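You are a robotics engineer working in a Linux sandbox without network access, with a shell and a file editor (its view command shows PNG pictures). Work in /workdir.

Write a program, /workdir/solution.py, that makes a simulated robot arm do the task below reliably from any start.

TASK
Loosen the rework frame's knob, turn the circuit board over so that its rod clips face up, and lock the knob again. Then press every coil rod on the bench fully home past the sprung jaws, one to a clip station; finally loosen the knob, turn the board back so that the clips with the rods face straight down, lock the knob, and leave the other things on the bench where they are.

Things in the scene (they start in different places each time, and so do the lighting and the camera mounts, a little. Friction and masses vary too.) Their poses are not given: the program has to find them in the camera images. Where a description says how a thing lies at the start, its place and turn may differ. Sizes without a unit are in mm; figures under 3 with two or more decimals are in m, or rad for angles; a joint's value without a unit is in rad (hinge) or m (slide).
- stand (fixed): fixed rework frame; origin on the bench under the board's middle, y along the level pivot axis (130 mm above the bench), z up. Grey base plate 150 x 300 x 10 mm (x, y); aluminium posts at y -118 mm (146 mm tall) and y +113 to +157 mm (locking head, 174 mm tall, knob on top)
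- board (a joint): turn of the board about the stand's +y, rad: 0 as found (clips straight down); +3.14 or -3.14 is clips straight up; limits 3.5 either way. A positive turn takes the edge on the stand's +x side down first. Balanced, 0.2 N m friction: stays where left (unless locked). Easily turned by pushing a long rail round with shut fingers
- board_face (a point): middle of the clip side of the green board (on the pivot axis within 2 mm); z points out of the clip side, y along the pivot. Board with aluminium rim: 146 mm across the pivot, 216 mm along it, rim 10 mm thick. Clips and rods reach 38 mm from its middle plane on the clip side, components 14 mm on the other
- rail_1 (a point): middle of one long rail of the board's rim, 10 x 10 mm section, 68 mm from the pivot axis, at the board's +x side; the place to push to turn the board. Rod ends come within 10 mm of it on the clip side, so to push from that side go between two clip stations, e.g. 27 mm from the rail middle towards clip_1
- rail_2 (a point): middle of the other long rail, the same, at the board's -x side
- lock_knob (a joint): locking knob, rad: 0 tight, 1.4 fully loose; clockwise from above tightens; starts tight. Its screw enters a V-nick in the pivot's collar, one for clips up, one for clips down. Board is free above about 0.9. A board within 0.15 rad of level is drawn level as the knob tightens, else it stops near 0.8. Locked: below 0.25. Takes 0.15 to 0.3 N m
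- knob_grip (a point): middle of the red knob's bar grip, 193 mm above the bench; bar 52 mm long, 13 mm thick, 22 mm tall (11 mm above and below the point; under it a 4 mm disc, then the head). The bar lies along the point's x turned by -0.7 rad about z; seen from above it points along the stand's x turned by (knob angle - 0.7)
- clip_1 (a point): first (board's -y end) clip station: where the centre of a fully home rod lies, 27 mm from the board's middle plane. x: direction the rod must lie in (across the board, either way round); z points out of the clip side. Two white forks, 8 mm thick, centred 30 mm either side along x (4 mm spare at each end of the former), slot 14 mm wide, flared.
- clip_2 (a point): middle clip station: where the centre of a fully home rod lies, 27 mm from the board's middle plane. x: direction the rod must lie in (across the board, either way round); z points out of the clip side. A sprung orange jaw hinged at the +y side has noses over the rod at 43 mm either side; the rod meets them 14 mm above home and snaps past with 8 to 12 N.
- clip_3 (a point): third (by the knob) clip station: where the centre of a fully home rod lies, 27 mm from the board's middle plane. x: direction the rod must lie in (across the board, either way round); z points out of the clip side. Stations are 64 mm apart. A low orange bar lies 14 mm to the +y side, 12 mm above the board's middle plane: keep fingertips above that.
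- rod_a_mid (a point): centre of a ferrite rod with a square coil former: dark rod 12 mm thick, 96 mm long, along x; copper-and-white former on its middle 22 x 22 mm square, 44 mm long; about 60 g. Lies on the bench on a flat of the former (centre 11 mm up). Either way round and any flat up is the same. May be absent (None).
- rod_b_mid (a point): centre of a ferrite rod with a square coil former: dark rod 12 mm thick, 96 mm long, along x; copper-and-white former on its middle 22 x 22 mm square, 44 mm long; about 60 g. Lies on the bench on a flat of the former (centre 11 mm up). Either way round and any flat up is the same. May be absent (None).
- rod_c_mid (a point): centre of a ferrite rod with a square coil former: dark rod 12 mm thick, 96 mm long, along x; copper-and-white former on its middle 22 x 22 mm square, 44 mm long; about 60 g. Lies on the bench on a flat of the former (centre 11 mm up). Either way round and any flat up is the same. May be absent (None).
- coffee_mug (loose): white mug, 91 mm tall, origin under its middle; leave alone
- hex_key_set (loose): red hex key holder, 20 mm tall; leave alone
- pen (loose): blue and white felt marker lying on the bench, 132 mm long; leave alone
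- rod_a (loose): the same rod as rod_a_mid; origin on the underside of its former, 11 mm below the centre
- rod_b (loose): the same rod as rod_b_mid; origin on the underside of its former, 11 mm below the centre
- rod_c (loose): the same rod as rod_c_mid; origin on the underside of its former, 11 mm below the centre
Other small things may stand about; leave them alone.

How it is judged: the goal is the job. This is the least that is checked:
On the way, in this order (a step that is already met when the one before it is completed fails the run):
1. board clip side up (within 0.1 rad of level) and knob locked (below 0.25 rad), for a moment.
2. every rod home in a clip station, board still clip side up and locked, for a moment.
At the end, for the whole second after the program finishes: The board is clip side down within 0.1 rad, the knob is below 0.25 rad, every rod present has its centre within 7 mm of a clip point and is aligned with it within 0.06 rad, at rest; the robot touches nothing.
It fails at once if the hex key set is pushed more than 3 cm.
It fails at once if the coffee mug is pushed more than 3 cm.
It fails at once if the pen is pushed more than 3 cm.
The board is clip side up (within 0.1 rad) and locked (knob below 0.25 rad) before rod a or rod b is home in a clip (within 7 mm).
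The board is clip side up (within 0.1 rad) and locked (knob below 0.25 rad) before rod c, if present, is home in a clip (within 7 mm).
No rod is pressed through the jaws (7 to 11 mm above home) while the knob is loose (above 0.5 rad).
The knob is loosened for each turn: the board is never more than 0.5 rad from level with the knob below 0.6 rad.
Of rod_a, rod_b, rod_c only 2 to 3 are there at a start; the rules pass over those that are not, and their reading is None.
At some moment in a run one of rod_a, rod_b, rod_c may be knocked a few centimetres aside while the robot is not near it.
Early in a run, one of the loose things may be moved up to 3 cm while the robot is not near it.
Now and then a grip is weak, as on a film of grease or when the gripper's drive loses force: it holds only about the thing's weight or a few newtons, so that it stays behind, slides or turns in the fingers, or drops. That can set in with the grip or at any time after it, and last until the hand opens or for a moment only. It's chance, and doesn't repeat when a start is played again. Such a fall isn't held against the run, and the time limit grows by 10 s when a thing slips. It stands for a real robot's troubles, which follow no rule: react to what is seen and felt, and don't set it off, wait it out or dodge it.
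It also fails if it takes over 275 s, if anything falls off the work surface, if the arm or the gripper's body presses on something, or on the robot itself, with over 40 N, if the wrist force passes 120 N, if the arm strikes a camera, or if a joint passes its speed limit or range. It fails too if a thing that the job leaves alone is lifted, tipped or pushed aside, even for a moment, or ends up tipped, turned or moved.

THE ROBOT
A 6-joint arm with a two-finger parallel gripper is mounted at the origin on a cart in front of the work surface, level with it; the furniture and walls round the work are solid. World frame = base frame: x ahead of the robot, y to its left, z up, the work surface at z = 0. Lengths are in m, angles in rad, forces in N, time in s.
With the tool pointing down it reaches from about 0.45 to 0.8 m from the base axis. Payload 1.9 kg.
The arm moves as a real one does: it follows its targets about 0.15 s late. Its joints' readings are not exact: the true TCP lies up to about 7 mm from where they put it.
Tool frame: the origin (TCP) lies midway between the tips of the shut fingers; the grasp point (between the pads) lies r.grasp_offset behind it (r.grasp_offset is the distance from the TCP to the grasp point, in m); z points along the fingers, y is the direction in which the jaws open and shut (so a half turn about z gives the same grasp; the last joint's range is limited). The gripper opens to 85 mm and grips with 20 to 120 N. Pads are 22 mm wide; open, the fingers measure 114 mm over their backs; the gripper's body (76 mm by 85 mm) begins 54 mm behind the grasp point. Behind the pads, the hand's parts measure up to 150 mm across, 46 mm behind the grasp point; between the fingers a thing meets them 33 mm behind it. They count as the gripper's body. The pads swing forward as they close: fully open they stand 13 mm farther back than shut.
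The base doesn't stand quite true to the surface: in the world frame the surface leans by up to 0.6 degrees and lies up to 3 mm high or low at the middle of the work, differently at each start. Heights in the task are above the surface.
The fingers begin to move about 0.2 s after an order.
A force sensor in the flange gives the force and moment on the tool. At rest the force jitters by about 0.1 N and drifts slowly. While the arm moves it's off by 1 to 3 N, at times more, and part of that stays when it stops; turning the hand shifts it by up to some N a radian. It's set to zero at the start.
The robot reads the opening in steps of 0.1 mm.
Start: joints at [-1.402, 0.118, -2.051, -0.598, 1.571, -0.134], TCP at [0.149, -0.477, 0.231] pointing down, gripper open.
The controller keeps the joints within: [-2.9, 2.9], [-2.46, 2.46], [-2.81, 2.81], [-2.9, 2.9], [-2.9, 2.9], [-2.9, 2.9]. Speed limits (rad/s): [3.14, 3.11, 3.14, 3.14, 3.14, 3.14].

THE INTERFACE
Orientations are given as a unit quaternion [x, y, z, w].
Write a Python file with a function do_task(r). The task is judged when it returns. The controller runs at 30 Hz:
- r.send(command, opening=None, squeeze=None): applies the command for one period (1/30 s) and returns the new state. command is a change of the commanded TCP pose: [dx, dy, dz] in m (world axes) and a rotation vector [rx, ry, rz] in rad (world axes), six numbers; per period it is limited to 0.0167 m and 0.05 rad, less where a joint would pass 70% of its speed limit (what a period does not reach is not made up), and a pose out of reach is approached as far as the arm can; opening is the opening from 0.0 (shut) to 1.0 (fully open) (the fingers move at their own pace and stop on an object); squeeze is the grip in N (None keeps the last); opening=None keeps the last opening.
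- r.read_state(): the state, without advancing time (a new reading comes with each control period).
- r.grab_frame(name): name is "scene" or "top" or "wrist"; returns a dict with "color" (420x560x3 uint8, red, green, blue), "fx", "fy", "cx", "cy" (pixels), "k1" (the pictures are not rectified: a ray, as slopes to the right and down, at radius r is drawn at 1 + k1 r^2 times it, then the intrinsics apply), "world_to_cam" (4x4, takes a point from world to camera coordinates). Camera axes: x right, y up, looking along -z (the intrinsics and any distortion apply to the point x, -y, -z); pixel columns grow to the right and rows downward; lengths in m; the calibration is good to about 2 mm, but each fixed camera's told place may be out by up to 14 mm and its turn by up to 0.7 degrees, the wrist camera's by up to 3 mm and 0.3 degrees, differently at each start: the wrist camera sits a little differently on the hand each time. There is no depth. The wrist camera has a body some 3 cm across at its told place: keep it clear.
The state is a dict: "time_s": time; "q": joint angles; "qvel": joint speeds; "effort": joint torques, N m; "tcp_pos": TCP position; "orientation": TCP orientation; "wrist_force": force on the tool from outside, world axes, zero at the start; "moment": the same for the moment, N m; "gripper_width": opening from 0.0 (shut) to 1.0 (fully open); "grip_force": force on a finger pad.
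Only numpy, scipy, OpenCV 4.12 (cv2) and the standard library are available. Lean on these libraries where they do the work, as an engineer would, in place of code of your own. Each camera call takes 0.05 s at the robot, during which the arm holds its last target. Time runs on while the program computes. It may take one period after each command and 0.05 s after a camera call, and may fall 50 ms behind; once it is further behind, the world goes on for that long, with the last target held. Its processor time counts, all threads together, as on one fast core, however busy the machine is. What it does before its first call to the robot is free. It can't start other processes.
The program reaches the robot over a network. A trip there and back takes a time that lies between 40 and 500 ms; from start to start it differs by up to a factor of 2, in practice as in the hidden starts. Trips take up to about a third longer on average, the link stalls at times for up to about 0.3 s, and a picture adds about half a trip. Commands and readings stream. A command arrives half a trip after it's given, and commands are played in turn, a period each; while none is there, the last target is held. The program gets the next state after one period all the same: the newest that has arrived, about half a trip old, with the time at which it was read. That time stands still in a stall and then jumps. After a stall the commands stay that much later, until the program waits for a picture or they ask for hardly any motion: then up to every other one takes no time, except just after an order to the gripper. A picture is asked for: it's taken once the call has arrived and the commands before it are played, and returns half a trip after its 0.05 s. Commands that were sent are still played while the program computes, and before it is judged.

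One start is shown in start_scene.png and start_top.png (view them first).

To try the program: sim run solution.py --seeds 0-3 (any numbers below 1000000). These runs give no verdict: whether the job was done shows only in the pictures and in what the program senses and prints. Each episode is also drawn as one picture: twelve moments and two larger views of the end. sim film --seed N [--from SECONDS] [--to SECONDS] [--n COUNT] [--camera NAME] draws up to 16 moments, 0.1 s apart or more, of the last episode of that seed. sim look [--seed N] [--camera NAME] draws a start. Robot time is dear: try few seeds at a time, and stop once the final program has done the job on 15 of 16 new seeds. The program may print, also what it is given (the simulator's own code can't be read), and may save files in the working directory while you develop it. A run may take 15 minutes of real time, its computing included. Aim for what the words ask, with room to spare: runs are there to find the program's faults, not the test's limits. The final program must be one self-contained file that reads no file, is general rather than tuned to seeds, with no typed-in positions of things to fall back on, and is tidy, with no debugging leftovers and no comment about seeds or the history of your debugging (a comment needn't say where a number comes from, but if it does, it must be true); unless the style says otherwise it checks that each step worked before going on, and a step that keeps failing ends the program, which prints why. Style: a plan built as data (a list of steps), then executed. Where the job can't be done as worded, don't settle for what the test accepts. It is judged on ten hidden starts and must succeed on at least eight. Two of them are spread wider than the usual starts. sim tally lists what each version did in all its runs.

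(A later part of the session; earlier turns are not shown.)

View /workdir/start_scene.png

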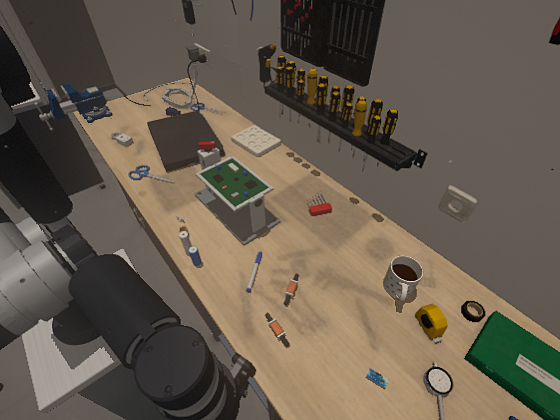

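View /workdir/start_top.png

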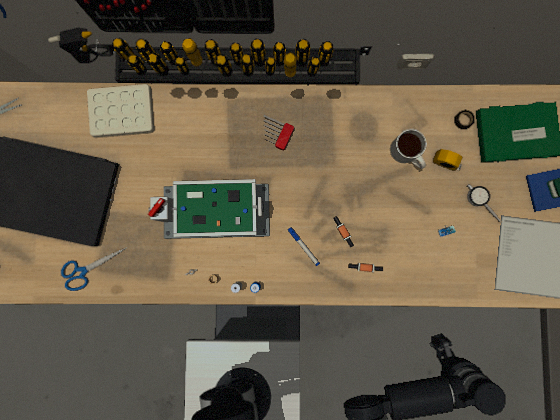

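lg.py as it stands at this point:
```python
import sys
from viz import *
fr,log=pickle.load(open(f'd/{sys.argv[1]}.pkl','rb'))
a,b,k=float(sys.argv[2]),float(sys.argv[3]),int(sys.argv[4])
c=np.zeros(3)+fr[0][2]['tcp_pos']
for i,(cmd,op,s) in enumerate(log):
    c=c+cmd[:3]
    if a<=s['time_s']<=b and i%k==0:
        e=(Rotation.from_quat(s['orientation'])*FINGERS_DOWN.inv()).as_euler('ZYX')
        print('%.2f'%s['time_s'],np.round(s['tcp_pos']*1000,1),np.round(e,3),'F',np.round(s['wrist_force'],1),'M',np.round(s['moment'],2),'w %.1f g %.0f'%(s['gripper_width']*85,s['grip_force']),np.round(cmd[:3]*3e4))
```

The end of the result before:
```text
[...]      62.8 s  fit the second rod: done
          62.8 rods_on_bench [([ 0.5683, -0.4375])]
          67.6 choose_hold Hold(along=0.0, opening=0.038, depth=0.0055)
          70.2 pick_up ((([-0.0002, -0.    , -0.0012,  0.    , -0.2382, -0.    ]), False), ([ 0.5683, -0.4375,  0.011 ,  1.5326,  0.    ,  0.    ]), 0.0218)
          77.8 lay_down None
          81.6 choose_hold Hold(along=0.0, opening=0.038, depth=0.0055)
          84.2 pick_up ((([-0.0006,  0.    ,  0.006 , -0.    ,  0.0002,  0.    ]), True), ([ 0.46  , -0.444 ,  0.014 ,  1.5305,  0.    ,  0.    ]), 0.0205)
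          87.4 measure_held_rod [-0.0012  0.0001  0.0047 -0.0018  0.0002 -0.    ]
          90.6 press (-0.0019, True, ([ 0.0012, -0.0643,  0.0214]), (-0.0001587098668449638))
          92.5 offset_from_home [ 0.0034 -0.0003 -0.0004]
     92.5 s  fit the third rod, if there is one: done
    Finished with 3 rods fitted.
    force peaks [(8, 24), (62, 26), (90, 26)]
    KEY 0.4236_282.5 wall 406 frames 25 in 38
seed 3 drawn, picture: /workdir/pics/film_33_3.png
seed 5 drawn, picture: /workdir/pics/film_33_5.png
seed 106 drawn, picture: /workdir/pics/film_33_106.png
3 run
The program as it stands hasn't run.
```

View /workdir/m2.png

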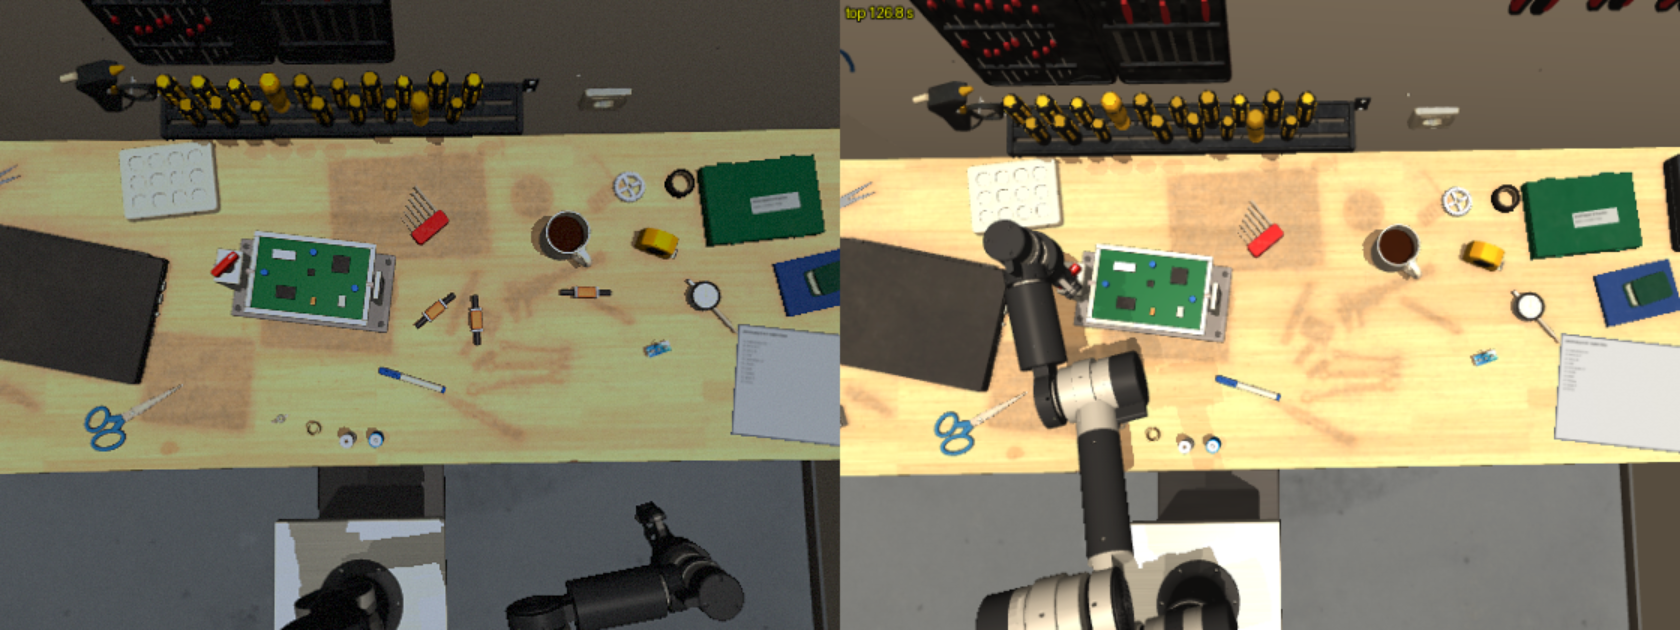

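```bash
cd /workdir && cat -n solution.py | sed -n 1,560p
```

```bash
cd /workdir && cat -n solution.py | sed -n 560,1100p
```

```bash
cd /workdir && python3 lg.py 0.4026_282.5 22 31 3; cat wrap.py; cat lg.py fr.py
```

```text
     1	"""Turn the rework frame's board over, press the coil rods into its clips and turn it back.
     2	
     3	The job is a list of steps (PLAN); each step checks its own result and is tried again
     4	if that fails. The top camera finds things roughly; the wrist camera measures each thing
     5	again from close by, just before the hand works on it.
     6	
     7	A pose is (x, y, z, yaw, pitch, roll) in the world frame, in m and rad. For the hand, zero
     8	angles mean fingers straight down and the wrist camera on the +x side.
     9	"""
    10	from collections import namedtuple
    11	from itertools import product
    12	
    13	import cv2
    14	import numpy as np
    15	from scipy.ndimage import map_coordinates
    16	from scipy.optimize import least_squares
    17	from scipy.spatial.transform import Rotation
    18	
    19	# The frame and its board. Positions are from the middle of the board.
    20	PIVOT_HEIGHT = 0.130
    21	GREEN_HALF = (0.063, 0.098)
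    22	RIM_REACH, RIM_HALF = 0.073, 0.005
    23	PUSH_Y = -0.027
    24	STATION_Y = (-0.064, 0.0, 0.064)
    25	HOME_HEIGHT = 0.027
    26	KNOB_CENTRE = np.array([0.0, 0.135, 0.063])
    27	KNOB_HALF = np.array([0.026, 0.0065, 0.011])
    28	KNOB_ROUNDING = 0.004
    29	KNOB_SKEW = -0.7
    30	TIGHT, LOOSE = 0.03, 1.32
    31	CLIPS_DOWN, CLIPS_UP = "clips down", "clips up"
    32	
    33	# A rod.
    34	ROD_HALF, ROD_RADIUS = 0.048, 0.006
    35	FORMER_HALF, FORMER_HALF_LENGTH, COPPER_HALF = 0.011, 0.022, 0.018
    36	
    37	# The robot and its room.
    38	RATE = 30
    39	FULL_OPENING = 0.085
    40	PAD_HALF = 0.011
    41	CAMERA_IN_HAND = np.array([0.078, 0.007, 0.142])
    42	CAMERA_MAX_X = 0.785  # keeps the wrist camera off the tool rack on the wall
    43	HAND_LENGTH, WRIST_LINK, ARM_OFFSET = 0.2235, 0.2138, 0.0668
    44	WRIST_RANGE = 2.7
    45	FOREARM_MIN_REACH = 0.18  # keeps the forearm off the base
    46	TRAVEL_Z = 0.235
    47	PRESS_GIVE = 0.001  # allowance for the hand giving outwards as it presses
    48	FINGERS_DOWN = Rotation.from_euler("x", np.pi)
    49	
    50	
    51	class StepFailed(Exception):
    52	    """A step did not do what it should; the message says why."""
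    53	
    54	
    55	# ---------------------------------------------------------------- geometry
    56	
    57	def rotation(pose):
    58	    return Rotation.from_euler("ZYX", pose[3:])
    59	
    60	
    61	def make_pose(position, yaw=0.0, pitch=0.0, roll=0.0):
    62	    return np.r_[position, yaw, pitch, roll].astype(float)
    63	
    64	
    65	def to_world(pose, points):
    66	    return rotation(pose).apply(points) + pose[:3]
    67	
    68	
    69	def to_local(pose, points):
    70	    return rotation(pose).inv().apply(points - pose[:3])
    71	
    72	
    73	def shifted(pose, offset):
    74	    return pose + np.r_[offset, 0, 0, 0]
    75	
    76	
    77	def backed_off(pose, distance):
    78	    """A hand pose drawn back along its fingers."""
    79	    return make_pose(to_world(pose, [0, 0, distance]), *pose[3:])
    80	
    81	
    82	def compose(outer, inner):
    83	    """The pose `inner`, given in the frame of `outer`, in the world."""
    84	    return make_pose(to_world(outer, inner[:3]), *(rotation(outer) * rotation(inner)).as_euler("ZYX"))
    85	
    86	
    87	def inverse(pose):
    88	    return make_pose(to_local(pose, np.zeros(3)), *rotation(pose).inv().as_euler("ZYX"))
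    89	
    90	
    91	def wrap(angle, period=2 * np.pi):
    92	    return (angle + period / 2) % period - period / 2
    93	
    94	
    95	# ---------------------------------------------------------------- pictures
    96	
    97	class Picture:
    98	    """A camera frame with its projection; `shift` corrects the camera's place (camera axes)."""
    99	
   100	    def __init__(self, frame, shift=(0, 0, 0)):
   101	        cam_to_world = np.linalg.inv(frame["world_to_cam"])
   102	        self.axes = cam_to_world[:3, :3]
   103	        self.eye = cam_to_world[:3, 3] + self.axes @ shift
   104	        self.focal = np.array([frame["fx"], frame["fy"]])
   105	        self.centre = np.array([frame["cx"], frame["cy"]])
   106	        self.k1 = frame["k1"]
   107	        self.rgb = frame["color"].astype(np.float32)
   108	
   109	    def project(self, points):
   110	        cam = (points - self.eye) @ self.axes
   111	        slopes = cam[..., :2] * [-1, 1] / cam[..., 2:]
   112	        slopes = slopes * (1 + self.k1 * (slopes ** 2).sum(-1, keepdims=True))
   113	        return slopes * self.focal + self.centre
   114	
   115	    def plan_view(self, centre, half_size, step):
   116	        """The picture laid on the level plane through `centre`: colours and their world points."""
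   117	        xs, ys = (np.arange(-half, half, step) for half in half_size)
   118	        points = np.stack(np.meshgrid(xs, ys, [0.0], indexing="ij"), -1)[:, :, 0] + centre
   119	        pixels = self.project(points).astype(np.float32)
   120	        return cv2.remap(self.rgb, pixels, None, cv2.INTER_LINEAR), points
   121	
   122	
   123	def is_green(rgb):
   124	    red, green, blue = np.moveaxis(rgb, -1, 0)
   125	    return (green > 1.3 * red + 4) & (green > 1.08 * blue)
   126	
   127	
   128	def is_red(rgb):
   129	    red, green, blue = np.moveaxis(rgb, -1, 0)
   130	    return (red > 1.9 * green + 10) & (red > 1.9 * blue) & (green < 1.5 * blue + 8)
   131	
   132	
   133	def tint(rgb):
   134	    """How much redder (+) or bluer (-) than the bench each pixel is; shadows do not change it."""
   135	    warmth = np.log((rgb[..., 0] + 8) / (rgb[..., 2] + 8))
   136	    return warmth - np.median(warmth[warmth > np.percentile(warmth, 90) - 0.3])
   137	
   138	
   139	def distance_to(mask, step):
   140	    return cv2.distanceTransform((~mask).astype(np.uint8), cv2.DIST_L2, 5) * step
   141	
   142	
   143	def blobs(mask, points, min_pixels):
   144	    """World xy points of each connected patch of a plan view's mask."""
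   145	    count, labels, stats, _ = cv2.connectedComponentsWithStats(mask.astype(np.uint8))
   146	    return [points[labels == i][:, :2] for i in range(1, count)
   147	            if stats[i, cv2.CC_STAT_AREA] >= min_pixels]
   148	
   149	
   150	def bounding_bar(xy):
   151	    """Centre, length, width and direction of the smallest rectangle round some points."""
   152	    centre, size, degrees = cv2.minAreaRect((xy * 1000).astype(np.float32))
   153	    direction = np.radians(degrees) + (np.pi / 2 if size[1] > size[0] else 0)
   154	    return np.array(centre) / 1000, max(size) / 1000, min(size) / 1000, direction
   155	
   156	
   157	# ---------------------------------------------------------------- outline fitting
   158	
   159	# Points on a thing's visible edges, in its own frame: the edge's direction, the way out of
   160	# the thing, and a mix of red, green, blue and colourfulness that falls on the way out.
   161	Edge = namedtuple("Edge", "points along outward mix")
   162	Fit = namedtuple("Fit", "pose support")
   163	
   164	GREEN_MIX, RED_MIX = (-1, 1, 0, 0), (1, -1, 0, 0)
   165	DARK_MIX, COPPER_MIX = (-0.3, -0.5, -0.2, -0.8), (0.6, -0.5, -0.8, 0)
   166	
   167	
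   168	def board_outline(eye):
   169	    """Where the green meets the rim; from outside, the rim's top hides the joint."""
   170	    for axis, side in product((0, 1), (-1, 1)):
   171	        outward, along = side * np.eye(3)[axis], np.eye(3)[1 - axis]
   172	        height = RIM_HALF if eye @ outward > GREEN_HALF[axis] else 0.0015
   173	        span = np.linspace(-1, 1, 36)[:, None] * (GREEN_HALF[1 - axis] - 0.005)
   174	        yield Edge(outward * GREEN_HALF[axis] + span * along + [0, 0, height],
   175	                   along, outward, GREEN_MIX)
   176	
   177	
   178	def knob_outline(eye):
   179	    """The rounded edges of the bar that lie between a face in view and a hidden one."""
   180	    core = KNOB_HALF - KNOB_ROUNDING
   181	    for (a, b), sa, sb in product(((0, 1), (0, 2), (1, 2)), (-1, 1), (-1, 1)):
   182	        if (sa * eye[a] > KNOB_HALF[a]) != (sb * eye[b] > KNOB_HALF[b]):
   183	            along = np.eye(3)[3 - a - b]
   184	            corner = sa * np.eye(3)[a] + sb * np.eye(3)[b]
   185	            outward = np.cross(along, eye - corner * core)
   186	            outward *= np.sign(outward @ corner) / np.linalg.norm(outward)
   187	            half = along @ core
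   188	            span = np.linspace(-half, half, int(half / 0.001))[:, None]
   189	            yield Edge(corner * core + KNOB_ROUNDING * outward + span * along, along, outward, RED_MIX)
   190	
   191	
   192	def rod_outline(eye):
   193	    """Sides and (chamfered) tips of the two dark stubs, and the two ends of the copper."""
   194	    x, y, _ = np.eye(3)
   195	    facing = np.r_[0, eye[1:]] / np.linalg.norm(eye[1:])
   196	    across = np.cross(facing, x)
   197	    for end in (-1, 1):
   198	        for side in (-1, 1):
   199	            span = np.linspace(0.034, 0.046, 5)[:, None]
   200	            yield Edge(end * span * x + side * ROD_RADIUS * across, x, side * across, DARK_MIX)
   201	        arc = np.linspace(-0.6, 0.6, 7)[:, None]
   202	        rim = -facing if end * eye[0] > ROD_HALF else facing
   203	        tip = end * (ROD_HALF - 0.0005) * x
   204	        yield Edge(tip + ROD_RADIUS * (np.cos(arc) * rim + np.sin(arc) * across),
   205	                   across, end * x, DARK_MIX)
   206	        # The near flange hides the copper's rounded end; at the far one it shows.
   207	        length = COPPER_HALF if end * eye[0] > COPPER_HALF else COPPER_HALF - 0.0015
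   208	        span = np.linspace(-0.006, 0.006, 7)[:, None]
   209	        yield Edge([end * length, 0, FORMER_HALF] + span * y, y, end * x, COPPER_MIX)
   210	
   211	
   212	def find_edges(picture, pose, edges, reach):
   213	    """For each model point, the sharpest fall of its colour mix within `reach` pixels."""
   214	    points, along, outward, mix = (
   215	        np.vstack([edge[i] * np.ones((len(edge.points), 1)) for edge in edges]) for i in range(4))
   216	    pixels, tangent, out = (picture.project(to_world(pose, points + 1e-4 * d))
   217	                            for d in (0, along, outward))
   218	    normal = (tangent - pixels)[:, ::-1] * [1, -1]
   219	    normal *= (np.sign((normal * (out - pixels)).sum(1)) / np.linalg.norm(normal, axis=1))[:, None]
   220	    steps = np.arange(-reach - 1, reach + 1.1, 0.5)
   221	    samples = pixels[:, None] + normal[:, None] * steps[:, None]
   222	    colours = [map_coordinates(picture.rgb[..., c], samples.T[::-1], order=1, cval=np.nan).T
   223	               for c in range(3)]
   224	    profile = np.einsum("pc,cps->ps", mix, [*colours, np.ptp(colours, axis=0)])
   225	    fall = np.nan_to_num(profile[:, :-4] - profile[:, 4:])
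   226	    peak = fall.max(1, keepdims=True)
   227	    near_peak = abs(np.arange(fall.shape[1]) - fall.argmax(1)[:, None]) < 5
   228	    weight = np.clip(fall - peak / 2, 0, None) * near_peak
   229	    offset = weight @ steps[2:-2] / (weight.sum(1) + 1e-9)
   230	    return points, pixels + normal * offset[:, None], normal, peak[:, 0] > 9
   231	
   232	
   233	def fit_outline(picture, pose, outline, slack, reaches):
   234	    """Move a model onto the picture's edges. `slack` is how far each pose value may be off
   235	    (0 holds it); the support is the share of the model's points that lie on an edge."""
   236	    start, slack = np.array(pose, float), np.array(slack, float)
   237	    change = np.zeros(6)
   238	    for reach in reaches:
   239	        pose = start + change * slack
   240	        edges = list(outline(to_local(pose, picture.eye)))
   241	        points, found, normal, seen = find_edges(picture, pose, edges, reach)
   242	
   243	        def misses(change):
   244	            pixels = picture.project(to_world(start + change * slack, points))
   245	            return ((pixels - found) * normal).sum(1)
   246	
   247	        change = least_squares(lambda c: np.r_[misses(c)[seen], 0.3 * c], change, loss="cauchy",
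   248	                               bounds=(-2, 2), f_scale=max(0.4, reach / 6), max_nfev=12, xtol=1e-3).x
   249	    return Fit(start + change * slack, np.mean(seen & (abs(misses(change)) < 1.0)))
   250	
   251	
   252	# ---------------------------------------------------------------- finding things
   253	
   254	BENCH_CENTRE, BENCH_HALF = np.array([0.515, -0.12, 0.0]), (0.275, 0.60)
   255	MUG_HEIGHT = 0.091
   256	
   257	
   258	def find_stand(top):
   259	    """Rough pose of the level board: a green patch of its size with the red knob at one end."""
   260	    rgb, points = top.plan_view(BENCH_CENTRE + [0, 0, PIVOT_HEIGHT], BENCH_HALF, 0.002)
   261	    knob_height = PIVOT_HEIGHT + KNOB_CENTRE[2]
   262	    for patch in blobs(is_green(rgb), points, 2500):
   263	        centre, length, width, direction = bounding_bar(patch)
   264	        if abs(length - 2 * GREEN_HALF[1]) > 0.025 or abs(width - 2 * GREEN_HALF[0]) > 0.02:
   265	            continue
   266	        ends = [make_pose([*centre, PIVOT_HEIGHT], wrap(direction + turn))
   267	                for turn in (-np.pi / 2, np.pi / 2)]
   268	        reds = [is_red(top.plan_view([*to_world(pose, KNOB_CENTRE)[:2], knob_height],
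   269	                                     (0.03, 0.03), 0.002)[0]).sum() for pose in ends]
   270	        if max(reds) > 40:
   271	            return ends[np.argmax(reds)]
   272	    raise StepFailed("the top camera does not show the board and its knob")
   273	
   274	
   275	def find_mug(top):
   276	    """The mug and its handle as discs (x, y, radius), found by the coffee in it."""
   277	    rgb, points = top.plan_view(BENCH_CENTRE + [0, 0, 0.075], BENCH_HALF, 0.002)
   278	    red, green, _ = np.moveaxis(rgb, -1, 0)
   279	    coffee = (green < 0.4 * np.median(green)) & (red > 1.15 * green)
   280	    coffee = cv2.morphologyEx(coffee.astype(np.uint8), cv2.MORPH_OPEN, np.ones((5, 5), np.uint8))
   281	    for patch in blobs(coffee, points, 500):
   282	        centre, length, width, _ = bounding_bar(patch)
   283	        if width > 0.055 and length < 0.095:
   284	            offsets = points[..., :2] - centre
   285	            ring = abs(np.linalg.norm(offsets, axis=-1) - 0.06) < 0.003
   286	            handle = offsets[ring & (tint(rgb) < -0.2)][::3] + centre
   287	            return np.vstack([[*centre, 0.046], np.c_[handle, np.full(len(handle), 0.012)]])
   288	    return np.zeros((0, 3))
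   289	
   290	
   291	def find_rods(picture, centre, half_size, step=0.002):
   292	    """Rough poses of rods near the height of `centre`, best first: a copper middle between
   293	    white flanges, with a dark grey stub in line on either side."""
   294	    rgb, points = picture.plan_view(centre, half_size, step)
   295	    logs = np.log(cv2.GaussianBlur(rgb, (0, 0), 0.0015 / step) + 8)
   296	    red, green, blue = np.moveaxis(logs, -1, 0)
   297	    least_red = max(0.18, np.median(red - green) + 0.12)
   298	    cells = np.argwhere((red - blue > 0.55) & (green - blue > 0.1) & (green - blue < 0.95)
   299	                        & (red - green > least_red) & (red - green < 0.9))
   300	    if not len(cells):
   301	        return []
   302	    margin = int(0.05 / step) + 1
   303	    padded = np.pad(logs, ((margin, margin), (margin, margin), (0, 0)), mode="edge")
   304	    turns, scores = np.linspace(0, np.pi, 36, endpoint=False), []
   305	    for turn in turns:
   306	        to_cells = np.array([[np.cos(turn), np.sin(turn)], [-np.sin(turn), np.cos(turn)]]) / step
   307	
   308	        def at(along, across=(0.0,)):
   309	            """Log red, green and blue at places on the rod, for a rod centred on every cell."""
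   310	            offsets = np.round(np.array(list(product(along, across))) @ to_cells).astype(int)
   311	            where = cells + margin + offsets[:, None]
   312	            return np.moveaxis(padded[where[..., 0], where[..., 1]], -1, 0)
   313	
   314	        copper, stubs = at((-0.011, 0.011), (-0.004, 0.004)), at((-0.042, -0.034, 0.034, 0.042))
   315	        beside = at((-0.042, -0.034, 0.034, 0.042), (-0.013, 0.013))[1].reshape(4, 2, -1).max(1)
   316	        flanges = at((-0.024, -0.021, -0.018, 0.018, 0.021, 0.024))
   317	        warmth = (copper[0] - copper[2]).min(0)
   318	        warmer = (warmth - (stubs[0] - stubs[2]).max(0)) / 0.45
   319	        whiter = (warmth - (flanges[0] - flanges[2]).reshape(2, 3, -1).min(1).max(0)) / 0.3
   320	        darker = (np.maximum(beside, copper[0].mean(0)) - stubs.max(0)).min(0) / 0.5
   321	        grey = (0.55 - abs(stubs[0] - stubs[1]).max(0)) / 0.25
   322	        scores.append(np.min([warmer, whiter, darker, grey], 0).clip(None, 1) + 0.1 * (warmer + darker))
   323	    best, best_turn = np.max(scores, 0), turns[np.argmax(scores, 0)]
   324	    rods = []
   325	    for i in np.argsort(-best)[:np.sum(best > 0.8)]:
   326	        position = points[tuple(cells[i])]
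   327	        if all(np.linalg.norm(position - rod[:3]) > 0.02 for rod in rods):
   328	            rods.append(make_pose(position, best_turn[i]))
   329	    return rods
   330	
   331	
   332	def rods_on_bench(top, mug):
   333	    """Rough poses of the rods that the top camera shows on the bench."""
   334	    mug_pixels = top.project(np.c_[mug[:1, :2], [MUG_HEIGHT / 2] * len(mug[:1])])
   335	    fits = [fit_outline(top, rod, rod_outline, [0.005, 0.005, 0, 0.1, 0, 0], (2, 2))
   336	            for rod in find_rods(top, BENCH_CENTRE + [0, 0, FORMER_HALF], BENCH_HALF)[:6]
   337	            if np.all(np.linalg.norm(top.project(rod[:3]) - mug_pixels, axis=1) > 20)]
   338	    return [fit.pose for fit in fits if fit.support > 0.7]
   339	
   340	
   341	def measure_rod(picture, rough, reaches=(8, 4, 3)):
   342	    """A close measurement of a rod: level if that fits, else with one end raised."""
   343	    level = fit_outline(picture, rough, rod_outline, [0.01, 0.01, 0.01, 0.2, 0, 0], reaches)
   344	    if level.support > 0.7:
   345	        return level
   346	    sloping = [fit_outline(picture, make_pose(rough[:3], rough[3], slope), rod_outline,
   347	                           [0.01, 0.01, 0.01, 0.2, 0.15, 0], reaches) for slope in (-0.25, 0.25)]
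   348	    best = max(sloping, key=lambda fit: fit.support)
   349	    return best if best.support > level.support + 0.15 and abs(best.pose[4]) > 0.1 else level
   350	
   351	
   352	def measure_held_rod(picture, hand, held):
   353	    """A rod's pose in the hand, expected to be `held`; None if it is not near there."""
   354	    fits = [fit_outline(picture, compose(hand, held), rod_outline, [0.005, 0.001, 0.005, 0.04, turn, 0],
   355	                        reaches) for turn, reaches in ((0, (5, 3)), (0, (14, 6, 3)), (0.12, (14, 6, 3)))]
   356	    best = fits[np.argmax(np.array([fit.support for fit in fits]) - [0, 0.02, 0.1])]
   357	    return compose(inverse(hand), best.pose) * [1, 1, 1, 1, 1, 0] if best.support > 0.6 else None
   358	
   359	
   360	def rods_near(picture, place, half_size, heights, known=(), least_support=0.62):
   361	    """Measured poses of the rods in a wrist picture round `place`, the clearest first,
   362	    leaving out those at the `known` poses."""
   363	    def is_new(rod):
   364	        return all(np.linalg.norm(picture.project(rod[:3]) - picture.project(other[:3])) > 14
   365	                   for other in known)
   366	
   367	    fits = [measure_rod(picture, rod) for height in heights
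   368	            for rod in find_rods(picture, np.r_[place[:2], height], half_size)[:5] if is_new(rod)]
   369	    rods = []
   370	    for pose, support in sorted(fits, key=lambda fit: -fit.support):
   371	        if support > least_support and all(np.linalg.norm(pose[:2] - rod[:2]) > 0.018 for rod in rods):
   372	            rods.append(pose)
   373	    return rods
   374	
   375	
   376	def home_pose(board, station):
   377	    return make_pose(to_world(board, [0, STATION_Y[station], HOME_HEIGHT]), board[3], board[4])
   378	
   379	
   380	def offset_from_home(picture, home):
   381	    """Where the rod at a station lies relative to home; far off if none lies along it."""
   382	    fits = [fit_outline(picture, backed_off(home, height), rod_outline,
   383	                        [0.003, 0.003, 0.005, 0.02, 0, 0], (7, 4, 3)) for height in (0.0, 0.014)]
   384	    best = max(fits, key=lambda fit: fit.support)
   385	    return to_local(home, best.pose[:3]) if best.support > 0.45 else np.ones(3)
   386	
   387	
   388	def lies_along(rod, board, station):
   389	    offset = to_local(home_pose(board, station), rod[:3])
   390	    return np.all(abs(offset) < [0.012, 0.012, 0.03]) and abs(wrap(rod[3] - board[3], np.pi)) < 0.15
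   391	
   392	
   393	def measure_board(picture, stand):
   394	    """Pose of the board's upper face at any tilt; if no face shows, it stands on edge."""
   395	    def fit_from(tilt):
   396	        return fit_outline(picture, stand + [0, 0, 0, 0, tilt, 0], board_outline,
   397	                           [0.003, 0.003, 0.003, 0.01, 0.1, 0.02], (10, 5, 3))
   398	
   399	    best = fit_from(0.0)
   400	    if best.support < 0.75:
   401	        best = max(map(fit_from, np.arange(-1.2, 1.3, 0.2)), key=lambda fit: fit.support)
   402	    return best.pose if best.support > 0.4 else stand + [0, 0, 0, 0, np.pi / 2, 0]
   403	
   404	
   405	def upper_side(picture, board):
   406	    """Which side of the board faces up: only the clip side has much orange on it."""
   407	    grid = np.stack(np.meshgrid(np.linspace(-0.055, 0.055, 56), np.linspace(-0.09, 0.09, 90),
   408	                                [0.01]), -1).reshape(-1, 3)
   409	    pixels = picture.project(to_world(board, grid)).astype(np.float32)
   410	    red, green, blue = cv2.remap(picture.rgb, pixels[None], None, cv2.INTER_LINEAR)[0].T
   411	    orange = np.mean((red > 1.2 * green) & (red > 1.6 * blue))
   412	    return CLIPS_UP if orange > 0.04 else CLIPS_DOWN
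   413	
   414	
   415	# ---------------------------------------------------------------- the arm
   416	
   417	def soft_shares(cruise, ramp):
   418	    """The share of a move made in each period: steady for `cruise` s, with ramps of `ramp` s."""
   419	    rates = np.convolve(*(np.ones(max(1, int(np.ceil(time * RATE)))) for time in (cruise, ramp)))
   420	    return rates / rates.sum()
   421	
   422	
   423	class Arm:
   424	    """Smooth, optionally guarded moves of the hand, and pictures taken at rest."""
   425	
   426	    def __init__(self, robot):
   427	        self.robot = robot
   428	        self.state = robot.read_state()
   429	        self.pose = self.measured(0.0)
   430	        self.camera_shift = np.zeros(3)
   431	        self.opening = self.width_at_order = self.width
   432	
   433	    def measured(self, yaw_near):
   434	        turn = Rotation.from_quat(self.state["orientation"]) * FINGERS_DOWN.inv()
   435	        yaw, pitch, roll = turn.as_euler("ZYX")
   436	        return make_pose(self.state["tcp_pos"], yaw_near + wrap(yaw - yaw_near), pitch, roll)
   437	
   438	    @property
   439	    def time(self):
   440	        return self.state["time_s"]
   441	
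   442	    @property
   443	    def force(self):
   444	        return np.array(self.state["wrist_force"])
   445	
   446	    @property
   447	    def width(self):
   448	        return self.state["gripper_width"] * FULL_OPENING
   449	
   450	    def step(self, pose):
   451	        turn = (rotation(pose) * rotation(self.pose).inv()).as_rotvec()
   452	        self.state = self.robot.send(np.r_[pose[:3] - self.pose[:3], turn])
   453	        self.pose = np.array(pose)
   454	
   455	    def settle(self, slack=0.01):
   456	        """Wait until fresh readings show the arm at rest, within `slack` of its target."""
   457	        earliest, calm = self.time + 0.25, 0
   458	        for _ in range(2 * RATE):
   459	            self.step(self.pose)
   460	            lag = (self.measured(self.pose[3]) - self.pose) * [1, 1, 1, 0.2, 0.2, 0.2]
   461	            at_rest = abs(np.array(self.state["qvel"])).max() < 0.015 and np.linalg.norm(lag) < slack
   462	            calm = calm + 1 if at_rest else 0
   463	            if calm >= 2 and self.time > earliest:
   464	                break
   465	
   466	    def follow(self, poses, stop=None):
   467	        """Play one pose a period. If `stop` turns true, go back to where that was read and
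   468	        return false."""
   469	        for pose in poses:
   470	            self.step(pose)
   471	            if stop and stop():
   472	                contact = self.measured(self.pose[3])
   473	                gap = abs(contact - self.pose) / [0.008, 0.008, 0.008, 0.03, 0.03, 0.03]
   474	                for back in np.linspace(self.pose, contact, int(gap.max()) + 3)[1:]:
   475	                    self.step(back)
   476	                return False
   477	        return True
   478	
   479	    def move(self, *goals, speed=0.38, spin=1.35, stop=None):
   480	        """Straight moves through the goals, with soft ends and slightly rounded corners."""
   481	        steps, last_ramp = np.zeros((0, 6)), 0.0
   482	        for change in np.diff([self.pose, *goals], axis=0):
   483	            distance, angle = np.linalg.norm(change[:3]), np.linalg.norm(change[3:])
   484	            cruise = max(distance / speed, angle / spin, np.sqrt(distance), np.sqrt(angle / 4.5), 0.01)
   485	            ramp = max(distance / cruise, angle / cruise / 4.5, 0.1)
   486	            leg = np.outer(soft_shares(cruise, ramp), change)
   487	            shared = min(int(0.6 * min(ramp, last_ramp) * RATE), len(steps), len(leg))
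   488	            steps[len(steps) - shared:] += leg[:shared]
   489	            steps, last_ramp = np.vstack([steps, leg[shared:]]), ramp
   490	        return self.follow(self.pose + np.cumsum(steps, axis=0), stop)
   491	
   492	    def yielding(self, poses, free_force):
   493	        """The same poses, drifting with any force on the hand beyond a few newtons."""
   494	        drift = np.zeros(3)
   495	        for pose in poses:
   496	            push = self.force - free_force
   497	            drift += 0.00009 / RATE * push * max(0.0, 1 - 3 / (np.linalg.norm(push) + 1e-9))
   498	            yield shifted(pose, drift)
   499	
   500	    def pushed(self, limit):
   501	        """A stop condition: the force has changed by `limit` from what it is now."""
   502	        rest = self.force
   503	        return lambda: np.linalg.norm(self.force - rest) > limit
   504	
   505	    def travel(self, *goals, height=TRAVEL_Z, stop=None):
   506	        """Go to the goals by way of a height that clears everything on the bench."""
   507	        raised = [shifted(pose, [0, 0, height - pose[2]]) for pose in (self.pose, goals[0])
   508	                  if pose[2] < height - 0.005]
   509	        return self.move(*raised, *goals, stop=stop)
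   510	
   511	    def order_fingers(self, width, squeeze=None):
   512	        self.opening, self.width_at_order = width, self.width
   513	        self.state = self.robot.send(np.zeros(6), opening=width / FULL_OPENING, squeeze=squeeze)
   514	
   515	    def wait_for_fingers(self):
   516	        """Wait until the fingers are where they were sent, or have stopped on something."""
   517	        history = []
   518	        for _ in range(2 * RATE):
   519	            history.append((self.time, self.width))
   520	            before = [width for time, width in history if time < self.time - 0.15]
   521	            started = abs(self.width - self.width_at_order) > 0.002
   522	            stopped = started and before and abs(before[-1] - self.width) < 0.0003
   523	            if stopped or abs(self.width - self.opening) < 0.001:
   524	                break
   525	            self.step(self.pose)
   526	
   527	    def set_fingers(self, width, squeeze=None):
   528	        self.order_fingers(width, squeeze)
   529	        self.wait_for_fingers()
   530	
   531	    def look(self):
   532	        """A wrist picture from a free hand at rest."""
   533	        self.settle(slack=0.003)
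   534	        frame = self.robot.grab_frame("wrist")
   535	        self.step(self.pose)
   536	        self.pose = self.measured(self.pose[3])
   537	        return Picture(frame, self.camera_shift)
   538	
   539	
   540	def arm_posture(pose):
   541	    """For a hand pose: about where the last joint stands, and how far out from the base axis
   542	    the forearm ends."""
   543	    up = rotation(pose).apply([0, 0, 1])
   544	    wrist = pose[:3] + HAND_LENGTH * up
   545	    heading = np.arctan2(wrist[1], wrist[0]) - np.arcsin(ARM_OFFSET / np.hypot(*wrist[:2]))
   546	    outward = np.array([np.cos(heading), np.sin(heading), 0])
   547	    return heading - pose[3], wrist @ outward - WRIST_LINK * up[2] / np.hypot(up[2], up @ outward)
   548	
   549	
   550	def off_the_rack(pose):
   551	    """The same hand pose, leaned back as far as it takes to keep the camera off the rack."""
   552	    pose = pose.copy()
   553	    while to_world(pose, CAMERA_IN_HAND)[0] > CAMERA_MAX_X and pose[4] > -0.5:
   554	        pose[4] -= 0.002
   555	    return pose
   556	
   557	
   558	# ---------------------------------------------------------------- turning the board
   559	
   560	TIPPED = 0.95  # how far the first push turns the board
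```

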